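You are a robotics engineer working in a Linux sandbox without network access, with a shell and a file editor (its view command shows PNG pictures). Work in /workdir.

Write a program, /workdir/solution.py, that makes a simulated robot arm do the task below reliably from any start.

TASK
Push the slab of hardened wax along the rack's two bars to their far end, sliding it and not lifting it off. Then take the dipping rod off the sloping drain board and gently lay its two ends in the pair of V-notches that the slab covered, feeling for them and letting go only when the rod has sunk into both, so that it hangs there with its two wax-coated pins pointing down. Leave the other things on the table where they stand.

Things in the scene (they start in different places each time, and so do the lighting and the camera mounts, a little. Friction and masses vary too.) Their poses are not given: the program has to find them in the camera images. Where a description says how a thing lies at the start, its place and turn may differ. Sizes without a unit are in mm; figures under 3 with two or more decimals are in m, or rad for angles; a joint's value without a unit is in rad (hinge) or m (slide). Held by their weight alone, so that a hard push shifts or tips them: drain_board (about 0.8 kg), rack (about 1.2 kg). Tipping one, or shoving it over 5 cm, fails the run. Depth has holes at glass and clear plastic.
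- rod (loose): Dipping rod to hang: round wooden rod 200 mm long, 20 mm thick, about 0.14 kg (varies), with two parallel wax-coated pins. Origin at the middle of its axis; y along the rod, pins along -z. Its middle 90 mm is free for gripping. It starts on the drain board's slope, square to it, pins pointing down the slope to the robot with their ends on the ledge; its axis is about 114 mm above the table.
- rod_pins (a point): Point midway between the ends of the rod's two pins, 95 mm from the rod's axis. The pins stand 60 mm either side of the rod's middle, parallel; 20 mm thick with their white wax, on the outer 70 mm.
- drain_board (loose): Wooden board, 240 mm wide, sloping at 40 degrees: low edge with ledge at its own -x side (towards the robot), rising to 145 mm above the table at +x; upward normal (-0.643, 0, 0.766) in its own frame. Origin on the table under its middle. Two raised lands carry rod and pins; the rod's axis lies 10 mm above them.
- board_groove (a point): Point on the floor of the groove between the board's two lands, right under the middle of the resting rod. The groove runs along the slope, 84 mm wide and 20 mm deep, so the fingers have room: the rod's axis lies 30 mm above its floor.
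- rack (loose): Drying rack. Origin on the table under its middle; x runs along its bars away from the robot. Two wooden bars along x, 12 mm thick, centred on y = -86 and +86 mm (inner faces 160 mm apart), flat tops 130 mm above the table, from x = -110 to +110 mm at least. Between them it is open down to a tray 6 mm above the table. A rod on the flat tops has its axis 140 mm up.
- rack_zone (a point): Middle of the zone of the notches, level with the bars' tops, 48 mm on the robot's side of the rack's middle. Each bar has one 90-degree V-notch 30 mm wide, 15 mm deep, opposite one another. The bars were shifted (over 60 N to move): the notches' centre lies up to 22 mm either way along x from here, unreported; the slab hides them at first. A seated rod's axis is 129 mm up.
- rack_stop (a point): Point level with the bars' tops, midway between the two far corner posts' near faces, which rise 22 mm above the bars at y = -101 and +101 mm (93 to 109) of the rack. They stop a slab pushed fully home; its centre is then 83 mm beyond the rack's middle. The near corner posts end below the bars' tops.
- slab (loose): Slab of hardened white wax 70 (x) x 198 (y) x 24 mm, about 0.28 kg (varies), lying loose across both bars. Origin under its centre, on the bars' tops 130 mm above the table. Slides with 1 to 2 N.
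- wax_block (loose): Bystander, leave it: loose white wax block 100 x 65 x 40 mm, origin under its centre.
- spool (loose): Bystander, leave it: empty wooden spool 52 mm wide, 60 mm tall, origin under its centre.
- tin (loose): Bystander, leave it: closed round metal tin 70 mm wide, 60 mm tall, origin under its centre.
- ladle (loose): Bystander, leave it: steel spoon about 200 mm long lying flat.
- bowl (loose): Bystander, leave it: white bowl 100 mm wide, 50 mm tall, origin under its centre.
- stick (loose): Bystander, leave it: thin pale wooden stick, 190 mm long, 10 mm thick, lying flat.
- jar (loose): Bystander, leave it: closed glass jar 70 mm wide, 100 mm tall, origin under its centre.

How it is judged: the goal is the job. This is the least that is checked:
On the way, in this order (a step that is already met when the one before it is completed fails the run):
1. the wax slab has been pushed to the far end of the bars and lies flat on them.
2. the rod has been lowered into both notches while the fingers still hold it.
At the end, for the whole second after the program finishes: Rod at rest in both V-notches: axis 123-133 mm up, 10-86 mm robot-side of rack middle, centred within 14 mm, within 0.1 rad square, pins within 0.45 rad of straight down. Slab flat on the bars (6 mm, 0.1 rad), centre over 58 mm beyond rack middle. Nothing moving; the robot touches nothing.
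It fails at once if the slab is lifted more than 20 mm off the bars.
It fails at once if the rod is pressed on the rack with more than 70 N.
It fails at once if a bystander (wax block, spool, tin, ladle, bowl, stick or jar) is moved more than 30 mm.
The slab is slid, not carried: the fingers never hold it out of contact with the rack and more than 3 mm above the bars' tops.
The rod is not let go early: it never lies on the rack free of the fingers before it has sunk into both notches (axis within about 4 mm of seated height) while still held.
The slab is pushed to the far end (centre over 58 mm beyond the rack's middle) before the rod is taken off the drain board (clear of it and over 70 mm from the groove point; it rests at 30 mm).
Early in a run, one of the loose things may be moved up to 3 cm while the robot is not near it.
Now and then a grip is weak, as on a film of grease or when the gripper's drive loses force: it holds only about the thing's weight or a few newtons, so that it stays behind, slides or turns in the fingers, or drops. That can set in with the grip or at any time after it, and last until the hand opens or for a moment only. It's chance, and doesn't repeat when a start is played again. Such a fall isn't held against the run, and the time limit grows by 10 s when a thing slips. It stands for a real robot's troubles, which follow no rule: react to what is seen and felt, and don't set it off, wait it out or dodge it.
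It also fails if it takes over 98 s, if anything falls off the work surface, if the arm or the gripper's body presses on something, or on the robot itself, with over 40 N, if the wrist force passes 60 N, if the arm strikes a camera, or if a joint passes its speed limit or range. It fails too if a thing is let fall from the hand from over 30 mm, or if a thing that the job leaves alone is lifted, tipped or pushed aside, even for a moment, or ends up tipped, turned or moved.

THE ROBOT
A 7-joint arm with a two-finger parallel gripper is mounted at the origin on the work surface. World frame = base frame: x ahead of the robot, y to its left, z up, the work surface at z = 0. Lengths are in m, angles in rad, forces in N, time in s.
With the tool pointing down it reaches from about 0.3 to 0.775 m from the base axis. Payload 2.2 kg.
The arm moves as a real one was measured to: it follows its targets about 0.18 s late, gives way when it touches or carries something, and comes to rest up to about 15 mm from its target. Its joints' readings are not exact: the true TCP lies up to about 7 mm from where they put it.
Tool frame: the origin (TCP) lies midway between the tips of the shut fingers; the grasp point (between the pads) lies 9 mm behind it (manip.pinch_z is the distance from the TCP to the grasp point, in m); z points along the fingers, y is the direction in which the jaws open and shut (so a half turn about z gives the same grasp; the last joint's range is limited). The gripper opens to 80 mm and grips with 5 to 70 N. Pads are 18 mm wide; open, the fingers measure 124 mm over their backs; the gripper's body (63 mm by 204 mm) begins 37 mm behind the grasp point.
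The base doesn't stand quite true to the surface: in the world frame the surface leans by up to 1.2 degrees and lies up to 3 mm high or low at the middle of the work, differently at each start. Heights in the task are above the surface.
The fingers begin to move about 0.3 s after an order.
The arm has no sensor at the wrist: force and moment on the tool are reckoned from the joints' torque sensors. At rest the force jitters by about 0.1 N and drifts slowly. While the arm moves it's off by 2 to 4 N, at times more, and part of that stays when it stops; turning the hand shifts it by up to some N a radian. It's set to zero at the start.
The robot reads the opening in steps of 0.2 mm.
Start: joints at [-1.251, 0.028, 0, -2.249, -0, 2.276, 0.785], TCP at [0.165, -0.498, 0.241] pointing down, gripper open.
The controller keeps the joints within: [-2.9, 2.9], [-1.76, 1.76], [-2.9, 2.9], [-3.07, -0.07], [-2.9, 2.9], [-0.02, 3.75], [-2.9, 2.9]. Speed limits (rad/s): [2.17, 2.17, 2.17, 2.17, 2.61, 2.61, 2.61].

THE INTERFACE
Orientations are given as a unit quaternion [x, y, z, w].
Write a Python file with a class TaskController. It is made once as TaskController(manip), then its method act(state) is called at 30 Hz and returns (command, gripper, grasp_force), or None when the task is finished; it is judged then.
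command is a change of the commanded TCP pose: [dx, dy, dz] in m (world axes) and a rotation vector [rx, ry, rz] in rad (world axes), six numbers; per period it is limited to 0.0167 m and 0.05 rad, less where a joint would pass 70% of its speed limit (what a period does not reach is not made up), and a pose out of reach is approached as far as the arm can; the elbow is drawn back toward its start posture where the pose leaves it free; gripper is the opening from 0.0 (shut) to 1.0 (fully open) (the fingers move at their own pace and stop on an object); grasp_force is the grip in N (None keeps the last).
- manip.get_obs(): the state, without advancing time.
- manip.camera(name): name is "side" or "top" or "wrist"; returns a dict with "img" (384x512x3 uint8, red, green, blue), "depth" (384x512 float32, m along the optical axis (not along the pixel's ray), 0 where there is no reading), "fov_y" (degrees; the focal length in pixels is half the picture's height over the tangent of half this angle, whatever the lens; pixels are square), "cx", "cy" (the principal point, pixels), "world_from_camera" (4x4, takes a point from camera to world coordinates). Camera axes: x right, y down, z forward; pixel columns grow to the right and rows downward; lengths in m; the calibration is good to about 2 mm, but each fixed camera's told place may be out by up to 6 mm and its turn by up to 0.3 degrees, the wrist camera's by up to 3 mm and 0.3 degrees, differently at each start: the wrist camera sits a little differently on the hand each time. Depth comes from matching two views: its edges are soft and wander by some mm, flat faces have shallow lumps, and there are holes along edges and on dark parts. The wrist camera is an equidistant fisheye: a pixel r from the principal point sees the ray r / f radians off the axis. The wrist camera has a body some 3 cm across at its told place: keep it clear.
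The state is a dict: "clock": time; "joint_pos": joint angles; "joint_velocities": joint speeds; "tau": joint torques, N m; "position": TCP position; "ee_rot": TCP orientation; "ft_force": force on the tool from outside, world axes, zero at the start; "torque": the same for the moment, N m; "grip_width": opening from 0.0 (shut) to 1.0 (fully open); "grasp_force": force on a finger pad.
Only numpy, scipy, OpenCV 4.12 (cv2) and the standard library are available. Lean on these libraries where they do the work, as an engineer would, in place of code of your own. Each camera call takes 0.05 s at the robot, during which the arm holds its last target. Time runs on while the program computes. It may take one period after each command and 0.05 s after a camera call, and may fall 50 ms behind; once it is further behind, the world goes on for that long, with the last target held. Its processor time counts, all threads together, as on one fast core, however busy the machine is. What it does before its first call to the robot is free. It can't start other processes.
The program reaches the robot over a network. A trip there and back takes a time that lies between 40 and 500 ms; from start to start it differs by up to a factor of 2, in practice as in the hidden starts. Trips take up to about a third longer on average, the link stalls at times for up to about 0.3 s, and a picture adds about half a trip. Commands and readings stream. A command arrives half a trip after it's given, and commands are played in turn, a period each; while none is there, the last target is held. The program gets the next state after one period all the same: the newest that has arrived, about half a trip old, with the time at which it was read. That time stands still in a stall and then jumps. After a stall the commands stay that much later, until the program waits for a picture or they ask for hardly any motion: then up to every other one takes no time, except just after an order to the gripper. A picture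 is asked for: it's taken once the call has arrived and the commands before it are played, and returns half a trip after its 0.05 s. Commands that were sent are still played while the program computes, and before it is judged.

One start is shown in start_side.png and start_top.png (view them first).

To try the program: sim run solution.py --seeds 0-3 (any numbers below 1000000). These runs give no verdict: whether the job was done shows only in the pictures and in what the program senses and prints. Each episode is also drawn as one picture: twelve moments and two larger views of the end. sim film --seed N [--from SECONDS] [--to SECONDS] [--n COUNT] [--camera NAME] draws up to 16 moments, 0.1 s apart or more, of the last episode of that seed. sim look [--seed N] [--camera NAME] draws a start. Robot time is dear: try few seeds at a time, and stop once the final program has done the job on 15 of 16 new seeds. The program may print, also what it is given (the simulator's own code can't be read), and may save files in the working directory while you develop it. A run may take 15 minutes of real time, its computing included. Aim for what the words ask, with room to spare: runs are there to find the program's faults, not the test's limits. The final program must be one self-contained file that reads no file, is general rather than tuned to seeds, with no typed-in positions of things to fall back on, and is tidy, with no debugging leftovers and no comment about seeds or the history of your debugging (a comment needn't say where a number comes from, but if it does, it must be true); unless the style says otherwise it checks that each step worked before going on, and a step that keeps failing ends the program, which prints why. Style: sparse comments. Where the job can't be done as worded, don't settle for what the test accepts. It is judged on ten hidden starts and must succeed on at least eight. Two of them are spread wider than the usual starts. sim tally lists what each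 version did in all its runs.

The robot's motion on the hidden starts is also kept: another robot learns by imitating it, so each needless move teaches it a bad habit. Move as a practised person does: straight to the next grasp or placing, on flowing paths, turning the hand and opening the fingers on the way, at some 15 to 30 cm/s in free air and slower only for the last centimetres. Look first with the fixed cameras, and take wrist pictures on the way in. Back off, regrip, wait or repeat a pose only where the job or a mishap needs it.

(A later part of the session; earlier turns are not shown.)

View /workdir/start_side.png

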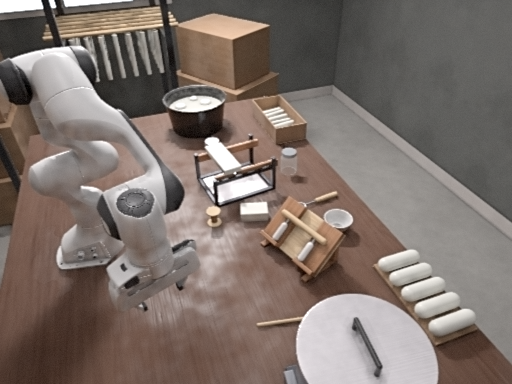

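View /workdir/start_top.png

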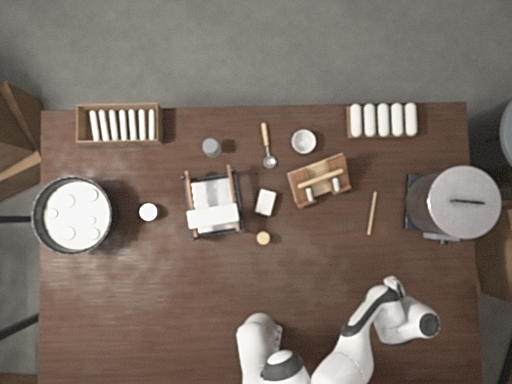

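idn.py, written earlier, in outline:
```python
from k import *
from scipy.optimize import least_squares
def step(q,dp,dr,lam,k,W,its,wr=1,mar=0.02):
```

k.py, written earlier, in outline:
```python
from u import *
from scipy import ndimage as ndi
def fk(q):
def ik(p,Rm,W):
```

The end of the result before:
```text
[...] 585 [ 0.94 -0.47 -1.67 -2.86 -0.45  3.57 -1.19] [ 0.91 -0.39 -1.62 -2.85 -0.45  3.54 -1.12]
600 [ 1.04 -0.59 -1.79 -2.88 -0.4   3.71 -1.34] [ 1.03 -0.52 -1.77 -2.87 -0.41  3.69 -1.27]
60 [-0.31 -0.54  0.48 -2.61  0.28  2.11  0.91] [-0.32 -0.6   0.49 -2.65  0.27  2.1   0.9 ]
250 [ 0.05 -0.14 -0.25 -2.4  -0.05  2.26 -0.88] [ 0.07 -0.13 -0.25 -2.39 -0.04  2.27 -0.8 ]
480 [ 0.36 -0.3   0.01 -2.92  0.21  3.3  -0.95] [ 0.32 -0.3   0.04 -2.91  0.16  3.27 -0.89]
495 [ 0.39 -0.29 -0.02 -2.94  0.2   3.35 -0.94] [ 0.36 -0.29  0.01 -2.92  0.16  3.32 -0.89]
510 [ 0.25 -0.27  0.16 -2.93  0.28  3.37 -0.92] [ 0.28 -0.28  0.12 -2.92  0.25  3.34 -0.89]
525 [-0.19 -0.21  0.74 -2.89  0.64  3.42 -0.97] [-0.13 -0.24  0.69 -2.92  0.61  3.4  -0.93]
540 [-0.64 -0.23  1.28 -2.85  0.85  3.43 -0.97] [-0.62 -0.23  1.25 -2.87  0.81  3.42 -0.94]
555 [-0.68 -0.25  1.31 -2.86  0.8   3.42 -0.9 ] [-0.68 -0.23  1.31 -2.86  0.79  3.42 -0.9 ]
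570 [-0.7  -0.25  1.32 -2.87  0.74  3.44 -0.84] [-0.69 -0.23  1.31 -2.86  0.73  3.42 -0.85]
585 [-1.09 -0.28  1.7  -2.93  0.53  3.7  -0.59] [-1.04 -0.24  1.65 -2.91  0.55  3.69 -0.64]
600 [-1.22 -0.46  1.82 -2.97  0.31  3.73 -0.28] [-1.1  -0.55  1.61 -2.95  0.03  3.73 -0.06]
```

```bash
cd /workdir; cat > pl.py <<'E'
from idn import *
W=np.array([0,.035,.022,.0,.004,.018,0])
def H(x): return R.from_euler('ZYZ',[x[3],-x[4],x[5]])*R.from_euler('x',np.pi)
def roll(q,way):
    out=[];x=np.array(way[0][0],float)
    for xn,T in way[1:]:
        n=int(T*30);a=x.copy();xn=np.array(xn,float)
        for i in range(1,n+1):
            u=i/n;u=u*u*(3-2*u);y=a+(xn-a)*u
            p,Rm,_=fk(q)
            q=step(q,y[:3]-p,(H(y)*R.from_matrix(Rm).inv()).as_rotvec(),.02,1,W,2);x=y;out.append(q)
    p,Rm,J=fk(q)
    return np.array(out),np.linalg.norm(p-x[:3]),(H(x)*R.from_matrix(Rm).inv()).magnitude(),np.linalg.svd(J)[1][-1]
def start(x):
    az=np.arctan2(x[1],x[0]);q=np.array([az,.2,0,-2.3,0,2.5,.785+az-x[3]-x[5]])
    for i in range(30):
        p,Rm,J=fk(q);J[:,2]=0;q=q+np.linalg.pinv(J)@np.r_[x[:3]-p,(H(x)*R.from_matrix(Rm).inv()).as_rotvec()]*.5
    return q
if __name__=='__main__':
 for x,y,yaw in [(.43,-.2,.06),(.43,.139,-.03),(.42,-.264,-.19),(.516,.21,-.08),(.446,.3,-.16),(.457,-.12,-.03),(.41,.306,.12),(.477,-.186,.15),(.51,.09,.16),(.38,.1,0),(.39,.1,.2)]:
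    print(x,y,yaw)
    sp=np.pi/2
    for t in (35,42,50):
        t=np.radians(t);b=[.52,-np.sign(y)*.17,.114,0,t-.873,sp]
        way=[(b,0),([.5,b[1],.25,0,t-.873,sp],1),([x,y,.25,yaw,t,sp],2),([x,y,.125,yaw,t,sp],1.5),([x,y,.125,yaw,t,sp],2)]
        o,ep,er,sv=roll(start(np.array(b)),way)
        print('  %.0f'%np.degrees(t),o[-61].round(2),o[-1].round(2),'v',(abs(np.diff(o,axis=0))*30/V).max().round(2),'err %.4f %.3f sv %.3f'%(ep,er,sv),'travel %.1f'%abs(np.diff(o,axis=0)).sum())
E
python3 pl.py
```

```text
0.43 -0.2 0.06
  35 [ 1.34 -0.57 -1.8  -2.73  0.61  3.45 -2.12] [ 1.34 -0.57 -1.79 -2.73  0.62  3.45 -2.13] v 0.62 err 0.0000 0.000 sv 0.103 travel 9.6
  42 [ 1.29 -0.71 -1.86 -2.79  0.28  3.58 -1.97] [ 1.29 -0.73 -1.85 -2.79  0.34  3.58 -2.03] v 0.68 err 0.0000 0.000 sv 0.121 travel 9.1
  50 [ 1.27 -0.84 -1.97 -2.81 -0.01  3.7  -1.89] [ 1.25 -0.88 -1.93 -2.81  0.08  3.71 -1.99] v 0.7 err 0.0000 0.000 sv 0.139 travel 9.1
0.43 0.139 -0.03
  35 [-1.51 -0.46  1.88 -2.85 -0.32  3.57  0.09] [-1.49 -0.5   1.82 -2.84 -0.45  3.58  0.22] v 0.7 err 0.0000 0.000 sv 0.085 travel 9.6
  42 [-1.52 -0.59  1.97 -2.88 -0.14  3.73  0.07] [-1.49 -0.64  1.92 -2.87 -0.24  3.73  0.17] v 0.63 err 0.0050 0.022 sv 0.102 travel 9.5
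  50 [-1.5  -0.75  2.05 -2.9   0.01  3.73  0.12] [-1.47 -0.79  2.   -2.9  -0.05  3.73  0.2 ] v 0.7 err 0.0450 0.192 sv 0.119 travel 9.6
0.42 -0.264 -0.19
  35 [ 1.39 -0.52 -1.93 -2.69  0.54  3.5  -1.89] [ 1.38 -0.55 -1.9  -2.68  0.63  3.51 -1.98] v 0.68 err 0.0000 0.000 sv 0.111 travel 9.9
  42 [ 1.34 -0.64 -1.98 -2.74  0.24  3.66 -1.76] [ 1.31 -0.69 -1.93 -2.73  0.36  3.67 -1.89] v 0.7 err 0.0000 0.000 sv 0.128 travel 9.5
  50 [ 1.33 -0.77 -2.07 -2.76  0.01  3.73 -1.71] [ 1.29 -0.82 -2.02 -2.76  0.08  3.73 -1.8 ] v 0.7 err 0.0220 0.094 sv 0.142 travel 9.5
0.516 0.21 -0.08
  35 [ 0.11  0.29  0.22 -2.31 -1.71  2.86  1.23] [ 0.18  0.29  0.15 -2.31 -1.7   2.88  1.23] v 0.7 err 0.0000 0.000 sv 0.108 travel 8.4
  42 [-0.04  0.3   0.41 -2.33 -1.99  2.73  1.49] [ 0.13  0.29  0.24 -2.32 -1.99  2.77  1.52] v 0.7 err 0.0000 0.000 sv 0.136 travel 10.0
  50 [-1.48 -0.97  1.92 -2.55 -0.36  3.65  0.61] [-1.49 -0.95  1.94 -2.55 -0.32  3.64  0.56] v 0.7 err 0.0000 0.000 sv 0.180 travel 10.1
0.446 0.3 -0.16
  35 [ 0.23  0.26  0.39 -2.37 -1.5   2.65  1.32] [ 0.41  0.25  0.2  -2.37 -1.47  2.69  1.31] v 0.7 err 0.0000 0.000 sv 0.144 travel 9.5
  42 [-0.08  0.33  0.75 -2.39 -1.73  2.45  1.49] [ 0.29  0.26  0.37 -2.38 -1.68  2.56  1.51] v 0.7 err 0.0000 0.000 sv 0.169 travel 12.1
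  50 [-1.12 -0.94  1.85 -2.54 -0.48  3.31  0.95] [-1.13 -0.94  1.83 -2.53 -0.61  3.31  1.06] v 0.7 err 0.0000 0.000 sv 0.173 travel 9.5
0.457 -0.12 -0.03
  35 [ 1.78 -0.4  -2.03 -2.79  0.35  3.6  -1.51] [ 1.72 -0.49 -1.92 -2.77  0.57  3.63 -1.74] v 0.7 err 0.0000 0.000 sv 0.096 travel 10.3
  42 [ 1.79 -0.52 -2.1  -2.82  0.19  3.73 -1.48] [ 1.75 -0.56 -2.05 -2.82  0.25  3.73 -1.55] v 0.7 err 0.0171 0.073 sv 0.106 travel 10.0
  50 [-0.61  0.39  0.15 -2.84 -0.36  3.73 -0.9 ] [-1.19  0.52  0.78 -2.85 -0.12  3.73 -1.28] v 0.65 err 0.0660 0.281 sv 0.111 travel 11.0
0.41 0.306 0.12
  35 [-0.33  0.31  0.94 -2.46 -1.8   2.66  1.29] [ 0.09  0.22  0.51 -2.45 -1.77  2.78  1.33] v 0.7 err 0.0000 0.000 sv 0.122 travel 13.0
  42 [-1.18 -0.73  1.9  -2.67 -0.37  3.51  0.49] [-1.17 -0.75  1.88 -2.66 -0.44  3.51  0.56] v 0.7 err 0.0000 0.000 sv 0.140 travel 9.3
  50 [-1.13 -0.87  1.98 -2.7  -0.03  3.63  0.36] [-1.11 -0.91  1.94 -2.7  -0.14  3.63  0.47] v 0.7 err 0.0000 0.000 sv 0.158 travel 9.2
0.477 -0.186 0.15
  35 [ 0.13  0.21 -0.46 -2.45  1.77  2.79 -2.88] [ 0.03  0.2  -0.35 -2.44  1.76  2.81 -2.88] v 0.66 err 0.0001 0.032 sv 0.116 travel 9.4
  42 [ 1.43 -0.8  -1.82 -2.63  0.63  3.53 -2.32] [ 1.43 -0.78 -1.85 -2.64  0.56  3.52 -2.25] v 0.7 err 0.0000 0.000 sv 0.143 travel 10.1
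  50 [ 1.38 -0.91 -1.93 -2.7   0.16  3.63 -2.06] [ 1.37 -0.93 -1.92 -2.69  0.19  3.63 -2.1 ] v 0.7 err 0.0000 0.000 sv 0.160 travel 9.2
0.51 0.09 0.16
  35 [-0.02  0.28  0.25 -2.67  0.22  3.56 -0.98] [ 0.08  0.28  0.13 -2.67  0.13  3.56 -0.89] v 0.6 err 0.0000 0.000 sv 0.122 travel 6.1
  42 [ 0.36  0.35 -0.19 -2.69 -0.06  3.73 -0.68] [ 0.26  0.35 -0.09 -2.69 -0.01  3.73 -0.74] v 0.7 err 0.0098 0.042 sv 0.156 travel 7.6
  50 [ 0.5   0.44 -0.33 -2.72 -0.08  3.73 -0.6 ] [ 0.27  0.42 -0.09 -2.73 -0.    3.73 -0.74] v 0.7 err 0.0676 0.288 sv 0.169 travel 11.4
0.38 0.1 0
  35 [-1.41 -0.24  1.83 -3.04  0.11  3.66 -0.4 ] [-1.42 -0.4   1.75 -3.03 -0.27  3.7  -0.06] v 0.7 err 0.0000 0.000 sv 0.052 travel 11.2
  42 [ 0.17  0.22  0.36 -3.03  0.54  3.73 -0.81] [ 1.02  0.25 -0.52 -3.05  0.34  3.73 -0.55] v 0.64 err 0.0480 0.205 sv 0.073 travel 11.7
  50 [ 0.83  0.33 -0.26 -3.05  0.43  3.73 -0.54] [ 1.56  0.63 -1.02 -3.05  0.08  3.73 -0.04] v 0.62 err 0.0719 0.350 sv 0.085 travel 11.3
0.39 0.1 0.2
  35 [ 0.31  0.12 -0.01 -3.01  0.1   3.73 -0.79] [ 0.32  0.12 -0.02 -3.01  0.1   3.73 -0.78] v 0.38 err 0.0028 0.012 sv 0.123 travel 6.7
  42 [ 0.45  0.21 -0.16 -3.05  0.06  3.73 -0.73] [ 0.47  0.21 -0.18 -3.05  0.05  3.73 -0.72] v 0.37 err 0.0598 0.255 sv 0.115 travel 7.1
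  50 [ 0.6   0.32 -0.29 -3.05  0.04  3.73 -0.65] [ 0.63  0.32 -0.32 -3.05  0.03  3.73 -0.64] v 0.58 err 0.1035 0.492 sv 0.109 travel 7.5
```

```bash
cd /workdir; cat > pl2.py <<'E'
from pl import *
for x,y,yaw in [(.43,-.2,.06),(.43,.139,-.03),(.42,-.264,-.19),(.516,.21,-.08),(.446,.3,-.16),(.457,-.12,-.03),(.477,-.186,.15),(.51,.09,.16),(.38,.1,0),(.39,.1,.2),(.45,.1,.1)]:
    print(x,y,yaw,'off %.2f'%(np.arctan2(y,x)-yaw))
    sp=np.pi/2*np.sign(y)
    for t in (15,20,25,30,35,40):
        t=np.radians(t);b=[.52,-np.sign(y)*.17,.114,0,-.2,sp]
        way=[(b,0),([.49,b[1],.25,0,0,sp],1),([x,y,.25,yaw,.2,sp],2),([x,y,.14,yaw,t,sp],1.5),([x,y,.125,yaw,t,sp],2)]
        o,ep,er,sv=roll(start(np.array(b)),way)
        print('  %.0f'%np.degrees(t),o[-61].round(2),o[-1].round(2),'v',(abs(np.diff(o,axis=0))*30/V).max().round(2),'err %.4f %.3f sv %.3f'%(ep,er,sv),'travel %.1f'%abs(np.diff(o,axis=0)).sum())
E
python3 pl2.py
cat > g.py <<'E'
from k import *
log,pics=pickle.load(open('data/ex0.pkl','rb'))
def scat(a,b,c,lim,sc=4):
    (x0,x1),(y0,y1)=lim;im=np.zeros((int((y1-y0)*sc),int((x1-x0)*sc),3),'u1')
    for x in range(x0,x1,10): im[:,int((x-x0)*sc)]=(90,0,0) if x%50 else (0,120,0)
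    for y in range(y0+10,y1,10): im[int((y1-y)*sc)]=(90,0,0) if y%50 else (0,120,0)
    i=((y1-b*1e3)*sc).astype(int);j=((a*1e3-x0)*sc).astype(int);m=(i>=0)&(j>=0)&(i<im.shape[0])&(j<im.shape[1]);im[i[m],j[m]]=c[m]
    cv2.circle(im,(int(-x0*sc),int(y1*sc)),4,(0,0,255));return im
if __name__=='__main__':
  from scipy.optimize import least_squares
  n,c,st=pics[4];P=cloud(c,1);ok=np.isfinite(P[...,2]);p=P[ok];C=np.clip(c['img'][ok][:,::-1]*1.3+30,0,255)
  t=(p-st['position'])@R.from_quat(st['ee_rot']).as_matrix()
  x0=np.r_[P[150,232]-[0,0,.01],-.43]
  def loc(x,p): return (p-x[:3])@R.from_euler('z',x[3]).as_matrix()
  l=loc(x0,p);m=(np.hypot(l[:,0],l[:,2])<.014)&(l[:,2]>.003)&(l[:,1]<.03)&(l[:,1]>-.12)
  r=least_squares(lambda x:np.r_[np.hypot(*loc(x,p[m])[:,[0,2]].T)-.01,(x-x0)[1]],x0,loss='soft_l1',f_scale=.001);print(r.x,r.fun.std())
  l=loc(r.x,p);m=(l[:,1]>-.19)&(l[:,1]<.1)
  o=np.argsort(l[:,2]);o=o[l[o,2]<.05]
  cv2.imwrite('a.png',np.vstack([np.hstack([scat(l[m,0],l[m,2],C[m],((-120,100),(-120,60))),scat(l[o,1],l[o,0],C[o],((-200,100),(-140,100)),3)]),np.hstack([scat(t[:,1],-t[:,2],C,((-110,110),(-20,100))),scat(t[:,0],-t[:,2],C,((-50,100),(-20,60)),6)])]))
E
python3 g.py
```

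View /workdir/a.png

```text
0.43 -0.2 0.06 off -0.50
  15 [-0.17  0.06 -0.24 -2.62  0.51  2.88  1.41] [-0.28  0.1  -0.11 -2.61  0.57  2.91  1.36] v 0.28 err 0.0000 0.000 sv 0.099 travel 5.8
  20 [-0.12  0.06 -0.25 -2.62  0.85  2.93  1.12] [-0.24  0.11 -0.11 -2.6   0.95  2.96  1.03] v 0.41 err 0.0000 0.000 sv 0.077 travel 6.6
  25 [-0.06  0.07 -0.28 -2.6   1.22  2.95  0.78] [-0.19  0.12 -0.14 -2.57  1.33  2.96  0.68] v 0.65 err 0.0000 0.000 sv 0.076 travel 7.5
  30 [ 0.02  0.08 -0.36 -2.57  1.55  2.92  0.47] [-0.14  0.12 -0.2  -2.55  1.65  2.92  0.37] v 0.7 err 0.0000 0.000 sv 0.087 travel 8.3
  35 [ 0.1   0.08 -0.47 -2.56  1.79  2.86  0.21] [-0.11  0.12 -0.26 -2.54  1.87  2.86  0.12] v 0.7 err 0.0000 0.000 sv 0.104 travel 9.1
  40 [ 0.16  0.08 -0.57 -2.57  1.97  2.79  0.02] [-0.1   0.12 -0.31 -2.55  2.04  2.78 -0.06] v 0.7 err 0.0000 0.000 sv 0.125 travel 9.7
0.43 0.139 -0.03 off 0.34
  15 [ 0.04  0.    0.23 -2.71 -0.41  2.95 -0.09] [ 0.15  0.05  0.11 -2.7  -0.51  2.98 -0.  ] v 0.28 err 0.0000 0.000 sv 0.076 travel 5.5
  20 [-0.07  0.01  0.28 -2.71 -0.82  3.03  0.26] [ 0.06  0.07  0.13 -2.68 -1.    3.04  0.41] v 0.51 err 0.0000 0.000 sv 0.053 travel 6.7
  25 [-0.25  0.04  0.41 -2.66 -1.35  3.05  0.73] [-0.06  0.09  0.22 -2.62 -1.51  3.05  0.89] v 0.7 err 0.0000 0.000 sv 0.057 travel 8.2
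  30 [-0.46  0.03  0.63 -2.63 -1.62  3.03  1.  ] [-0.18  0.1   0.36 -2.58 -1.89  3.    1.27] v 0.7 err 0.0000 0.000 sv 0.074 travel 9.6
  35 [-0.86 -0.01  1.06 -2.64 -1.7   3.01  1.11] [-0.4   0.1   0.62 -2.58 -2.13  2.92  1.53] v 0.7 err 0.0000 0.000 sv 0.104 travel 11.6
  40 [-1.26 -0.56  1.58 -2.85 -0.55  3.59  0.34] [-1.47 -0.65  1.85 -2.86 -0.39  3.72  0.28] v 0.7 err 0.0000 0.000 sv 0.102 travel 10.3
0.42 -0.264 -0.19 off -0.37
  15 [-0.31  0.11 -0.22 -2.56  0.45  2.89  1.6 ] [-0.42  0.15 -0.1  -2.56  0.48  2.93  1.57] v 0.28 err 0.0000 0.000 sv 0.107 travel 5.8
  20 [-0.3   0.11 -0.19 -2.57  0.77  2.97  1.32] [-0.4   0.15 -0.07 -2.56  0.85  3.    1.25] v 0.37 err 0.0000 0.000 sv 0.075 travel 6.7
  25 [-0.27  0.12 -0.17 -2.55  1.19  3.01  0.94] [-0.35  0.17 -0.08 -2.52  1.31  3.02  0.83] v 0.64 err 0.0000 0.000 sv 0.067 travel 7.6
  30 [-0.2   0.14 -0.24 -2.5   1.6   2.99  0.55] [-0.29  0.18 -0.16 -2.47  1.71  2.99  0.44] v 0.7 err 0.0000 0.000 sv 0.076 travel 8.4
  35 [-0.12  0.14 -0.35 -2.48  1.9   2.94  0.25] [-0.25  0.18 -0.23 -2.46  1.99  2.93  0.15] v 0.7 err 0.0000 0.000 sv 0.095 travel 9.1
  40 [-0.07  0.12 -0.42 -2.5   1.99  2.88  0.15] [-0.24  0.17 -0.27 -2.47  2.19  2.85 -0.07] v 0.7 err 0.0000 0.000 sv 0.119 travel 9.7
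0.516 0.21 -0.08 off 0.47
  15 [ 0.26  0.24  0.11 -2.35 -0.43  2.8   0.05] [ 0.32  0.28  0.05 -2.35 -0.43  2.84  0.06] v 0.28 err 0.0000 0.000 sv 0.164 travel 5.1
  20 [ 0.3   0.24  0.06 -2.38 -0.65  2.88  0.25] [ 0.33  0.27  0.01 -2.37 -0.69  2.91  0.29] v 0.28 err 0.0000 0.000 sv 0.123 travel 5.7
  25 [ 0.34  0.24 -0.01 -2.38 -0.95  2.94  0.53] [ 0.34  0.28 -0.02 -2.36 -1.03  2.96  0.6 ] v 0.36 err 0.0000 0.000 sv 0.097 travel 6.5
  30 [ 0.36  0.25 -0.05 -2.35 -1.29  2.95  0.85] [ 0.32  0.29 -0.01 -2.33 -1.39  2.95  0.94] v 0.54 err 0.0000 0.000 sv 0.092 travel 7.4
  35 [ 0.35  0.25 -0.03 -2.33 -1.61  2.92  1.16] [ 0.3   0.29  0.03 -2.31 -1.69  2.91  1.24] v 0.7 err 0.0000 0.000 sv 0.101 travel 8.0
  40 [ 0.33  0.25  0.02 -2.32 -1.85  2.86  1.41] [ 0.29  0.29  0.06 -2.31 -1.92  2.84  1.47] v 0.7 err 0.0000 0.000 sv 0.118 travel 8.4
0.446 0.3 -0.16 off 0.75
  15 [ 0.39  0.21  0.2  -2.38 -0.56  2.72  0.45] [ 0.49  0.24  0.1  -2.38 -0.56  2.76  0.46] v 0.38 err 0.0000 0.000 sv 0.166 travel 6.3
  20 [ 0.41  0.2   0.18 -2.39 -0.77  2.75  0.65] [ 0.5   0.24  0.08 -2.39 -0.8   2.79  0.68] v 0.38 err 0.0000 0.000 sv 0.142 travel 6.8
  25 [ 0.42  0.2   0.16 -2.39 -1.    2.76  0.86] [ 0.5   0.24  0.08 -2.38 -1.04  2.79  0.91] v 0.38 err 0.0000 0.000 sv 0.132 travel 7.3
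  30 [ 0.43  0.2   0.16 -2.39 -1.22  2.74  1.07] [ 0.51  0.24  0.08 -2.38 -1.26  2.76  1.12] v 0.44 err 0.0000 0.000 sv 0.133 travel 7.8
  35 [ 0.44  0.21  0.17 -2.39 -1.41  2.69  1.25] [ 0.52  0.24  0.09 -2.37 -1.45  2.71  1.31] v 0.54 err 0.0000 0.000 sv 0.141 travel 8.1
  40 [ 0.45  0.21  0.19 -2.39 -1.56  2.63  1.41] [ 0.53  0.24  0.1  -2.38 -1.6   2.64  1.47] v 0.63 err 0.0000 0.000 sv 0.155 travel 8.5
0.457 -0.12 -0.03 off -0.23
  15 [-0.06  0.05 -0.16 -2.66  0.31  2.95  1.86] [-0.14  0.1  -0.07 -2.65  0.37  2.99  1.82] v 0.28 err 0.0000 0.000 sv 0.089 travel 4.8
  20 [-0.02  0.06 -0.15 -2.67  0.68  3.06  1.56] [-0.11  0.11 -0.03 -2.65  0.82  3.09  1.43] v 0.42 err 0.0000 0.000 sv 0.051 travel 5.9
  25 [ 0.07  0.09 -0.16 -2.61  1.29  3.1   1.02] [ 0.    0.14 -0.08 -2.56  1.48  3.11  0.84] v 0.7 err 0.0000 0.000 sv 0.047 travel 7.4
  30 [ 0.22  0.07 -0.32 -2.57  1.57  3.09  0.74] [ 0.13  0.16 -0.24 -2.49  1.98  3.07  0.34] v 0.7 err 0.0000 0.000 sv 0.063 travel 8.7
  35 [ 0.35  0.05 -0.48 -2.57  1.69  3.06  0.59] [ 0.21  0.15 -0.36 -2.48  2.29  3.    0.  ] v 0.7 err 0.0000 0.000 sv 0.089 travel 9.8
  40 [ 0.47  0.02 -0.62 -2.59  1.78  3.02  0.48] [ 0.25  0.14 -0.44 -2.51  2.48  2.9  -0.22] v 0.7 err 0.0000 0.000 sv 0.115 travel 10.8
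0.477 -0.186 0.15 off -0.52
  15 [-0.19  0.14 -0.16 -2.49  0.5   2.83  1.4 ] [-0.27  0.18 -0.07 -2.49  0.52  2.87  1.38] v 0.29 err 0.0000 0.000 sv 0.130 travel 5.4
  20 [-0.19  0.14 -0.13 -2.51  0.78  2.89  1.15] [-0.26  0.18 -0.05 -2.5   0.84  2.92  1.09] v 0.3 err 0.0000 0.000 sv 0.100 travel 6.1
  25 [-0.19  0.15 -0.11 -2.49  1.11  2.92  0.85] [-0.24  0.19 -0.05 -2.47  1.19  2.94  0.77] v 0.47 err 0.0000 0.000 sv 0.089 travel 6.8
  30 [-0.17  0.15 -0.13 -2.47  1.42  2.9   0.55] [-0.22  0.19 -0.08 -2.45  1.51  2.91  0.46] v 0.65 err 0.0000 0.000 sv 0.094 travel 7.4
  35 [-0.14  0.15 -0.18 -2.46  1.68  2.86  0.29] [-0.2   0.19 -0.12 -2.44  1.75  2.85  0.21] v 0.7 err 0.0000 0.000 sv 0.108 travel 7.9
  40 [-0.11  0.15 -0.24 -2.46  1.87  2.78  0.09] [-0.2   0.19 -0.15 -2.45  1.93  2.78  0.02] v 0.7 err 0.0000 0.000 sv 0.126 travel 8.3
0.51 0.09 0.16 off 0.01
  15 [ 0.06  0.15  0.11 -2.52 -0.08  2.93 -0.71] [ 0.11  0.19  0.06 -2.52 -0.07  2.97 -0.72] v 0.28 err 0.0000 0.000 sv 0.135 travel 3.6
  20 [ 0.07  0.15  0.08 -2.57 -0.13  3.07 -0.67] [ 0.12  0.19  0.04 -2.57 -0.13  3.11 -0.67] v 0.28 err 0.0000 0.000 sv 0.089 travel 3.9
  25 [ 0.16  0.16 -0.03 -2.61 -0.22  3.21 -0.59] [ 0.21  0.21 -0.07 -2.61 -0.2   3.26 -0.6 ] v 0.28 err 0.0000 0.000 sv 0.071 travel 4.5
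  30 [ 0.35  0.19 -0.23 -2.65 -0.24  3.37 -0.56] [ 0.3   0.24 -0.15 -2.64 -0.13  3.41 -0.64] v 0.65 err 0.0000 0.000 sv 0.092 travel 5.5
  35 [ 0.46  0.23 -0.33 -2.68 -0.19  3.52 -0.58] [ 0.33  0.28 -0.17 -2.67 -0.09  3.56 -0.67] v 0.7 err 0.0000 0.000 sv 0.122 travel 6.3
  40 [ 0.49  0.28 -0.35 -2.7  -0.15  3.67 -0.6 ] [ 0.34  0.33 -0.17 -2.69 -0.06  3.71 -0.69] v 0.7 err 0.0000 0.000 sv 0.150 travel 6.8
0.38 0.1 0 off 0.26
  15 [-0.05 -0.15  0.31 -2.91 -0.17  3.02 -0.36] [-0.03 -0.08  0.23 -2.9  -0.41  3.06 -0.18] v 0.28 err 0.0000 0.000 sv 0.043 travel 5.8
  20 [-0.33 -0.16  0.57 -2.95 -0.3   3.15 -0.24] [-0.79 -0.12  0.96 -2.92 -0.57  3.21 -0.03] v 0.4 err 0.0000 0.000 sv 0.016 travel 7.5
  25 [-0.68 -0.19  0.98 -2.99 -0.17  3.31 -0.29] [-1.05 -0.17  1.37 -2.99 -0.08  3.37 -0.35] v 0.7 err 0.0000 0.000 sv 0.022 travel 7.9
  30 [-0.92 -0.2   1.29 -3.03  0.01  3.46 -0.39] [-1.3  -0.24  1.64 -3.02 -0.12  3.53 -0.27] v 0.7 err 0.0000 0.000 sv 0.031 travel 8.8
  35 [-1.01 -0.22  1.41 -3.05  0.08  3.56 -0.41] [-1.43 -0.39  1.76 -3.03 -0.23  3.69 -0.09] v 0.7 err 0.0000 0.000 sv 0.050 travel 9.7
  40 [-1.09 -0.26  1.51 -3.05  0.09  3.63 -0.38] [-1.51 -0.48  1.9  -3.05 -0.14  3.73 -0.07] v 0.7 err 0.0272 0.116 sv 0.063 travel 9.8
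0.39 0.1 0.2 off 0.05
  15 [ 0.08 -0.12  0.19 -2.89  0.04  3.03 -0.75] [ 0.12 -0.06  0.12 -2.89 -0.07  3.09 -0.67] v 0.28 err 0.0000 0.000 sv 0.060 travel 4.8
  20 [ 0.04 -0.11  0.23 -2.94  0.04  3.18 -0.75] [-0.25 -0.05  0.5  -2.93 -0.05  3.24 -0.68] v 0.28 err 0.0000 0.000 sv 0.012 travel 5.5
  25 [ 0.05 -0.08  0.25 -2.97  0.14  3.33 -0.82] [ 0.16 -0.    0.16 -2.96  0.2   3.4  -0.87] v 0.31 err 0.0000 0.000 sv 0.058 travel 5.3
  30 [ 0.15 -0.03  0.16 -3.01  0.15  3.5  -0.82] [ 0.23  0.05  0.08 -2.99  0.14  3.57 -0.82] v 0.38 err 0.0000 0.000 sv 0.102 travel 5.3
  35 [ 0.19  0.04  0.12 -3.03  0.13  3.68 -0.81] [ 0.25  0.12  0.05 -3.01  0.11  3.73 -0.8 ] v 0.45 err 0.0029 0.012 sv 0.127 travel 5.7
  40 [ 0.22  0.11  0.08 -3.05  0.12  3.73 -0.8 ] [ 0.34  0.19 -0.04 -3.03  0.08  3.73 -0.76] v 0.54 err 0.0438 0.187 sv 0.125 travel 6.0
0.45 0.1 0.1 off 0.12
  15 [ 0.04  0.02  0.16 -2.7  -0.18  2.98 -0.52] [ 0.12  0.07  0.07 -2.7  -0.23  3.03 -0.47] v 0.28 err 0.0000 0.000 sv 0.083 travel 4.5
  20 [-0.02  0.03  0.15 -2.73 -0.49  3.11 -0.26] [ 0.09  0.09  0.01 -2.7  -0.69  3.14 -0.1 ] v 0.39 err 0.0000 0.000 sv 0.038 travel 5.7
  25 [-0.17  0.05  0.21 -2.67 -1.15  3.16  0.3 ] [-0.08  0.14  0.09 -2.57 -1.6   3.17  0.72] v 0.7 err 0.0000 0.000 sv 0.034 travel 7.9
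  30 [-0.53  0.02  0.58 -2.65 -1.32  3.16  0.48] [-0.4   0.17  0.45 -2.49 -2.16  3.1   1.29] v 0.7 err 0.0000 0.000 sv 0.062 travel 9.9
  35 [-1.12 -0.15  1.29 -2.83 -0.33  3.37 -0.34] [-1.82 -0.46  1.95 -2.8  -0.6   3.7   0.04] v 0.7 err 0.0000 0.000 sv 0.091 travel 10.1
  40 [-1.21 -0.18  1.41 -2.86 -0.22  3.46 -0.4 ] [-1.91 -0.45  2.1  -2.85 -0.33  3.73 -0.17] v 0.7 err 0.0216 0.092 sv 0.095 travel 9.8
[ 0.5135  0.1298  0.1221 -0.4292] 0.0005848537015001735
```

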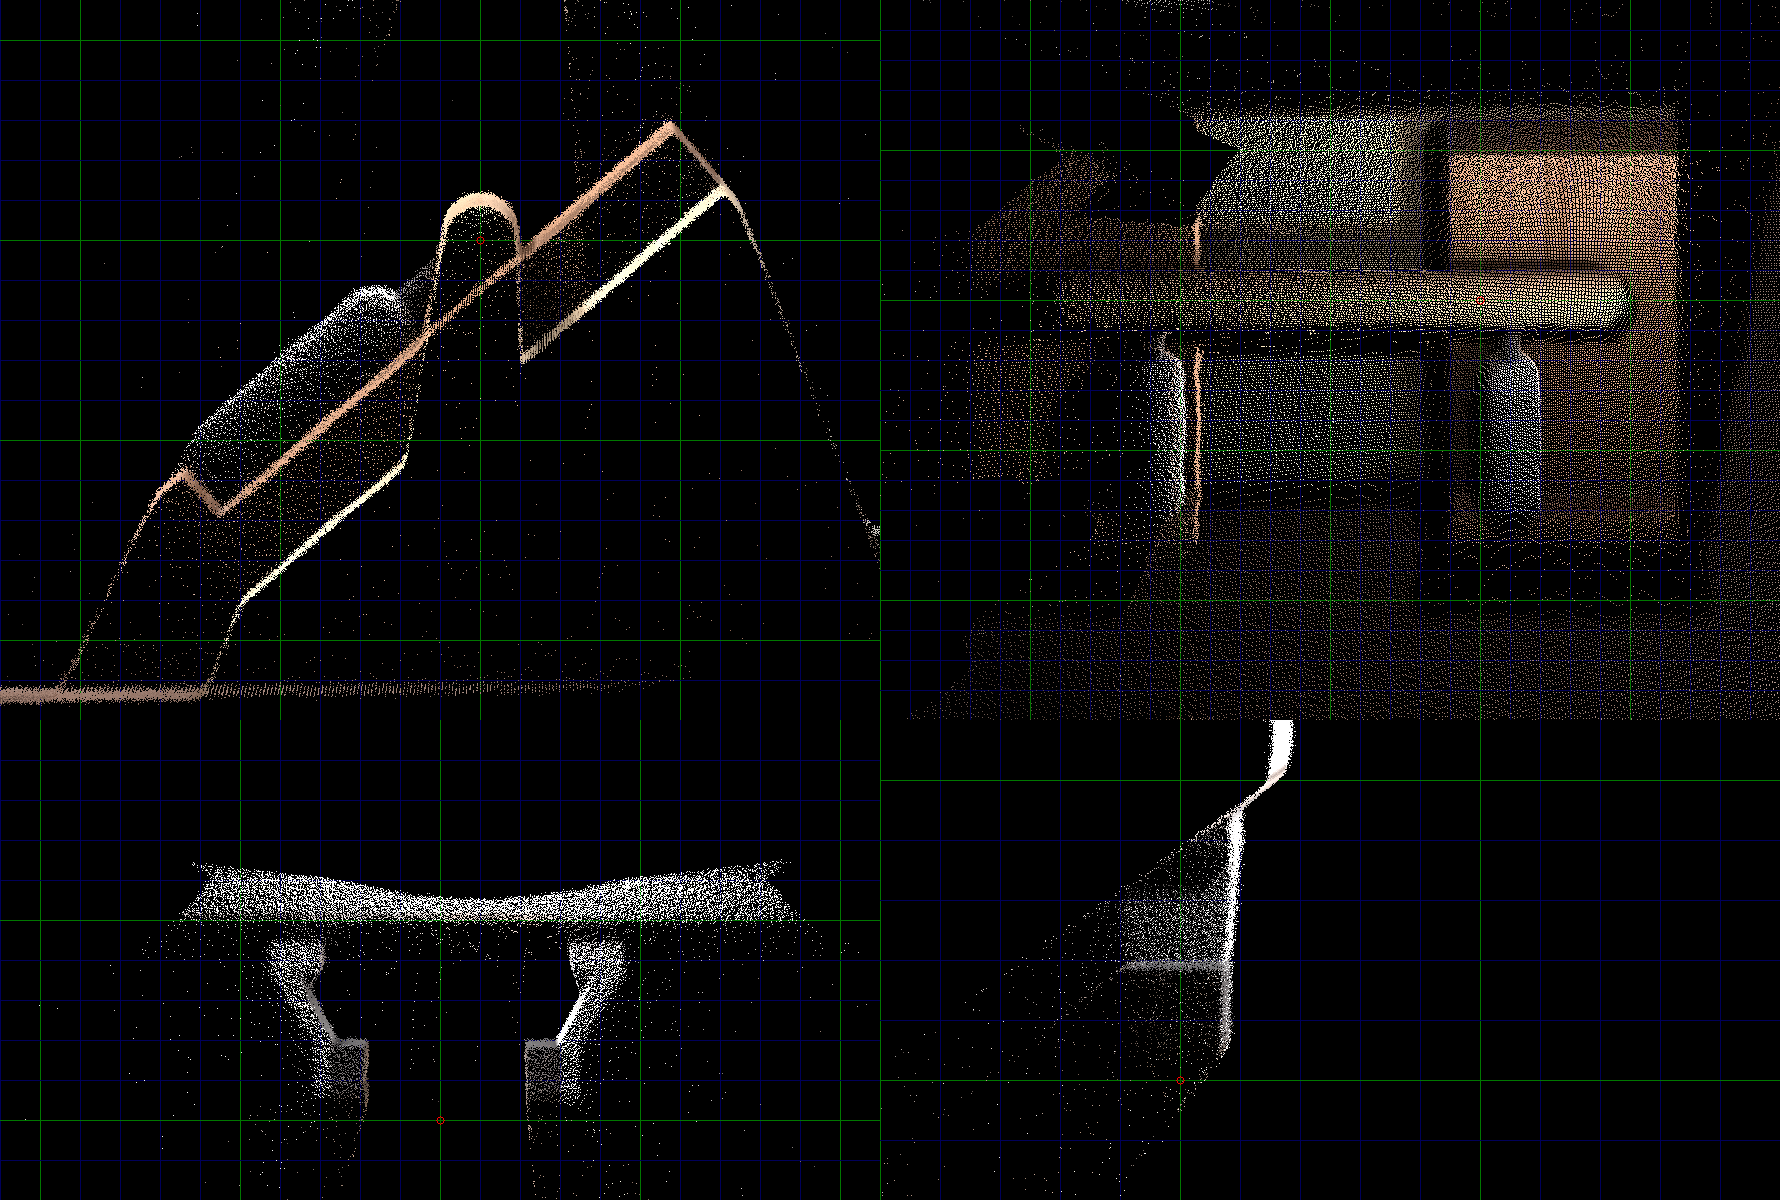

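```bash
cd /workdir; cat > g2.py <<'E'
from g import *
from scipy.optimize import least_squares
log,pics=pickle.load(open('data/ex1.pkl','rb'))
p=[];C=[]
for n,c,st in pics[:3]:
    P=cloud(c,1);z=c['depth'];k=np.ones((3,3),'u1');ok=(cv2.dilate(z,k)-cv2.erode(z,k)<.04*z)&(z>.1);p.append(P[ok]);C.append(np.clip(c['img'][ok][:,::-1]*1.3+50,0,255))
p=np.vstack(p);C=np.vstack(C)
x0=np.array([.477,.137,0,0,0,-.0])
def loc(x,p): return (p-x[:3])@R.from_rotvec(x[3:]).as_matrix()
def box(l,c,h):
    d=abs(l-c)-h;return np.linalg.norm(np.maximum(d,0),axis=1)+np.minimum(d.max(1),0)
def f(x,q):
    l=loc(x,q);l[:,1]=abs(l[:,1]);return np.minimum(box(l,[0,.086,.115],[.14,.006,.015]),box(l,[.126,.101,.076],[.008,.008,.076]))
l=loc(x0,p);m=(abs(l[:,:2]).max(1)<.16)&(l[:,2]>.1)&((l[:,2]<.14)|(l[:,0]>.1))
x=x0
for fs in(.005,.001): x=least_squares(f,x,args=(p[m],),loss='cauchy',f_scale=fs).x
print(x)
l=loc(x,p);m=(abs(l[:,1])<.12);o=np.argsort(l[:,2]);o=o[l[o,2]<.17];m2=(l[:,0]>.02)&(l[:,0]<.1)
cv2.imwrite('a.png',np.hstack([np.vstack([scat(l[m,0],l[m,2],C[m],((-150,150),(-10,170)),3),scat(l[m2,1],l[m2,2],C[m2],((-150,150),(-10,170)),3)]),scat(l[o,1],l[o,0],C[o],((-150,150),(-180,180)),3)]))
# fingers at the start
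for i in range(12):
    d=pickle.load(open(f'data/s{i}.pkl','rb'));st=d['st2'];c=d['wrist'];P=cloud(c,1);z=c['depth'];ok=(cv2.dilate(z,k)-cv2.erode(z,k)<.03*z)&(z>0)
    t=(P[ok]-st['position'])@R.from_quat(st['ee_rot']).as_matrix()*1e3
    o=[]
    for s in(-1,1):
        y=t[:,1]*s
        sh=t[(y>43)&(y<46)&(abs(t[:,0])<4)&(abs(t[:,2]+18)<6)];z0=np.median(sh[:,2])
        fr=t[(y>43)&(y<50)&(abs(t[:,0]-9)<6)&(abs(t[:,2]-z0-6)<3)];x0=np.median(fr[:,0])
        e=t[(y>30)&(y<60)&(abs(t[:,2]-z0)<1)&(abs(t[:,0]-x0+8)<6)]
        o.append([x0,np.percentile(e[:,1]*s,3)*s,z0])
    print(i,np.round(o,1).ravel(),np.mean(o,0).round(1))
E
python3 g2.py
```

View /workdir/a.png

```text
[ 0.4727  0.1263  0.0058 -0.0098  0.0058 -0.0417]
0 [  7.8 -38.1 -19.5   7.5  41.4 -19. ] [  7.6   1.7 -19.3]
1 [  7.5 -41.6 -18.3   7.7  38.6 -18.2] [  7.6  -1.5 -18.2]
2 [  6.6 -39.5 -17.1   6.3  41.2 -17.4] [  6.5   0.8 -17.2]
3 [  9.3 -39.4 -19.1   8.9  40.7 -18.8] [  9.1   0.7 -19. ]
4 [  9.2 -39.3 -15.6   9.2  40.7 -15.2] [  9.2   0.7 -15.4]
5 [ 10.8 -39.3 -15.9  10.   41.6 -15.8] [ 10.4   1.2 -15.9]
6 [  8.6 -38.5 -19.6   8.6  41.8 -19.5] [  8.6   1.7 -19.5]
7 [  8.4 -40.7 -18.2   8.5  39.9 -17.9] [  8.4  -0.4 -18.1]
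8 [  7.9 -41.  -17.9   7.9  39.6 -18.3] [  7.9  -0.7 -18.1]
9 [  8.7 -38.7 -18.5   8.8  41.6 -18.6] [  8.7   1.5 -18.5]
10 [  6.6 -41.4 -16.5   6.8  39.  -16.3] [  6.7  -1.2 -16.4]
11 [  6.4 -39.  -16.7   6.2  41.2 -16.9] [  6.3   1.1 -16.8]
```

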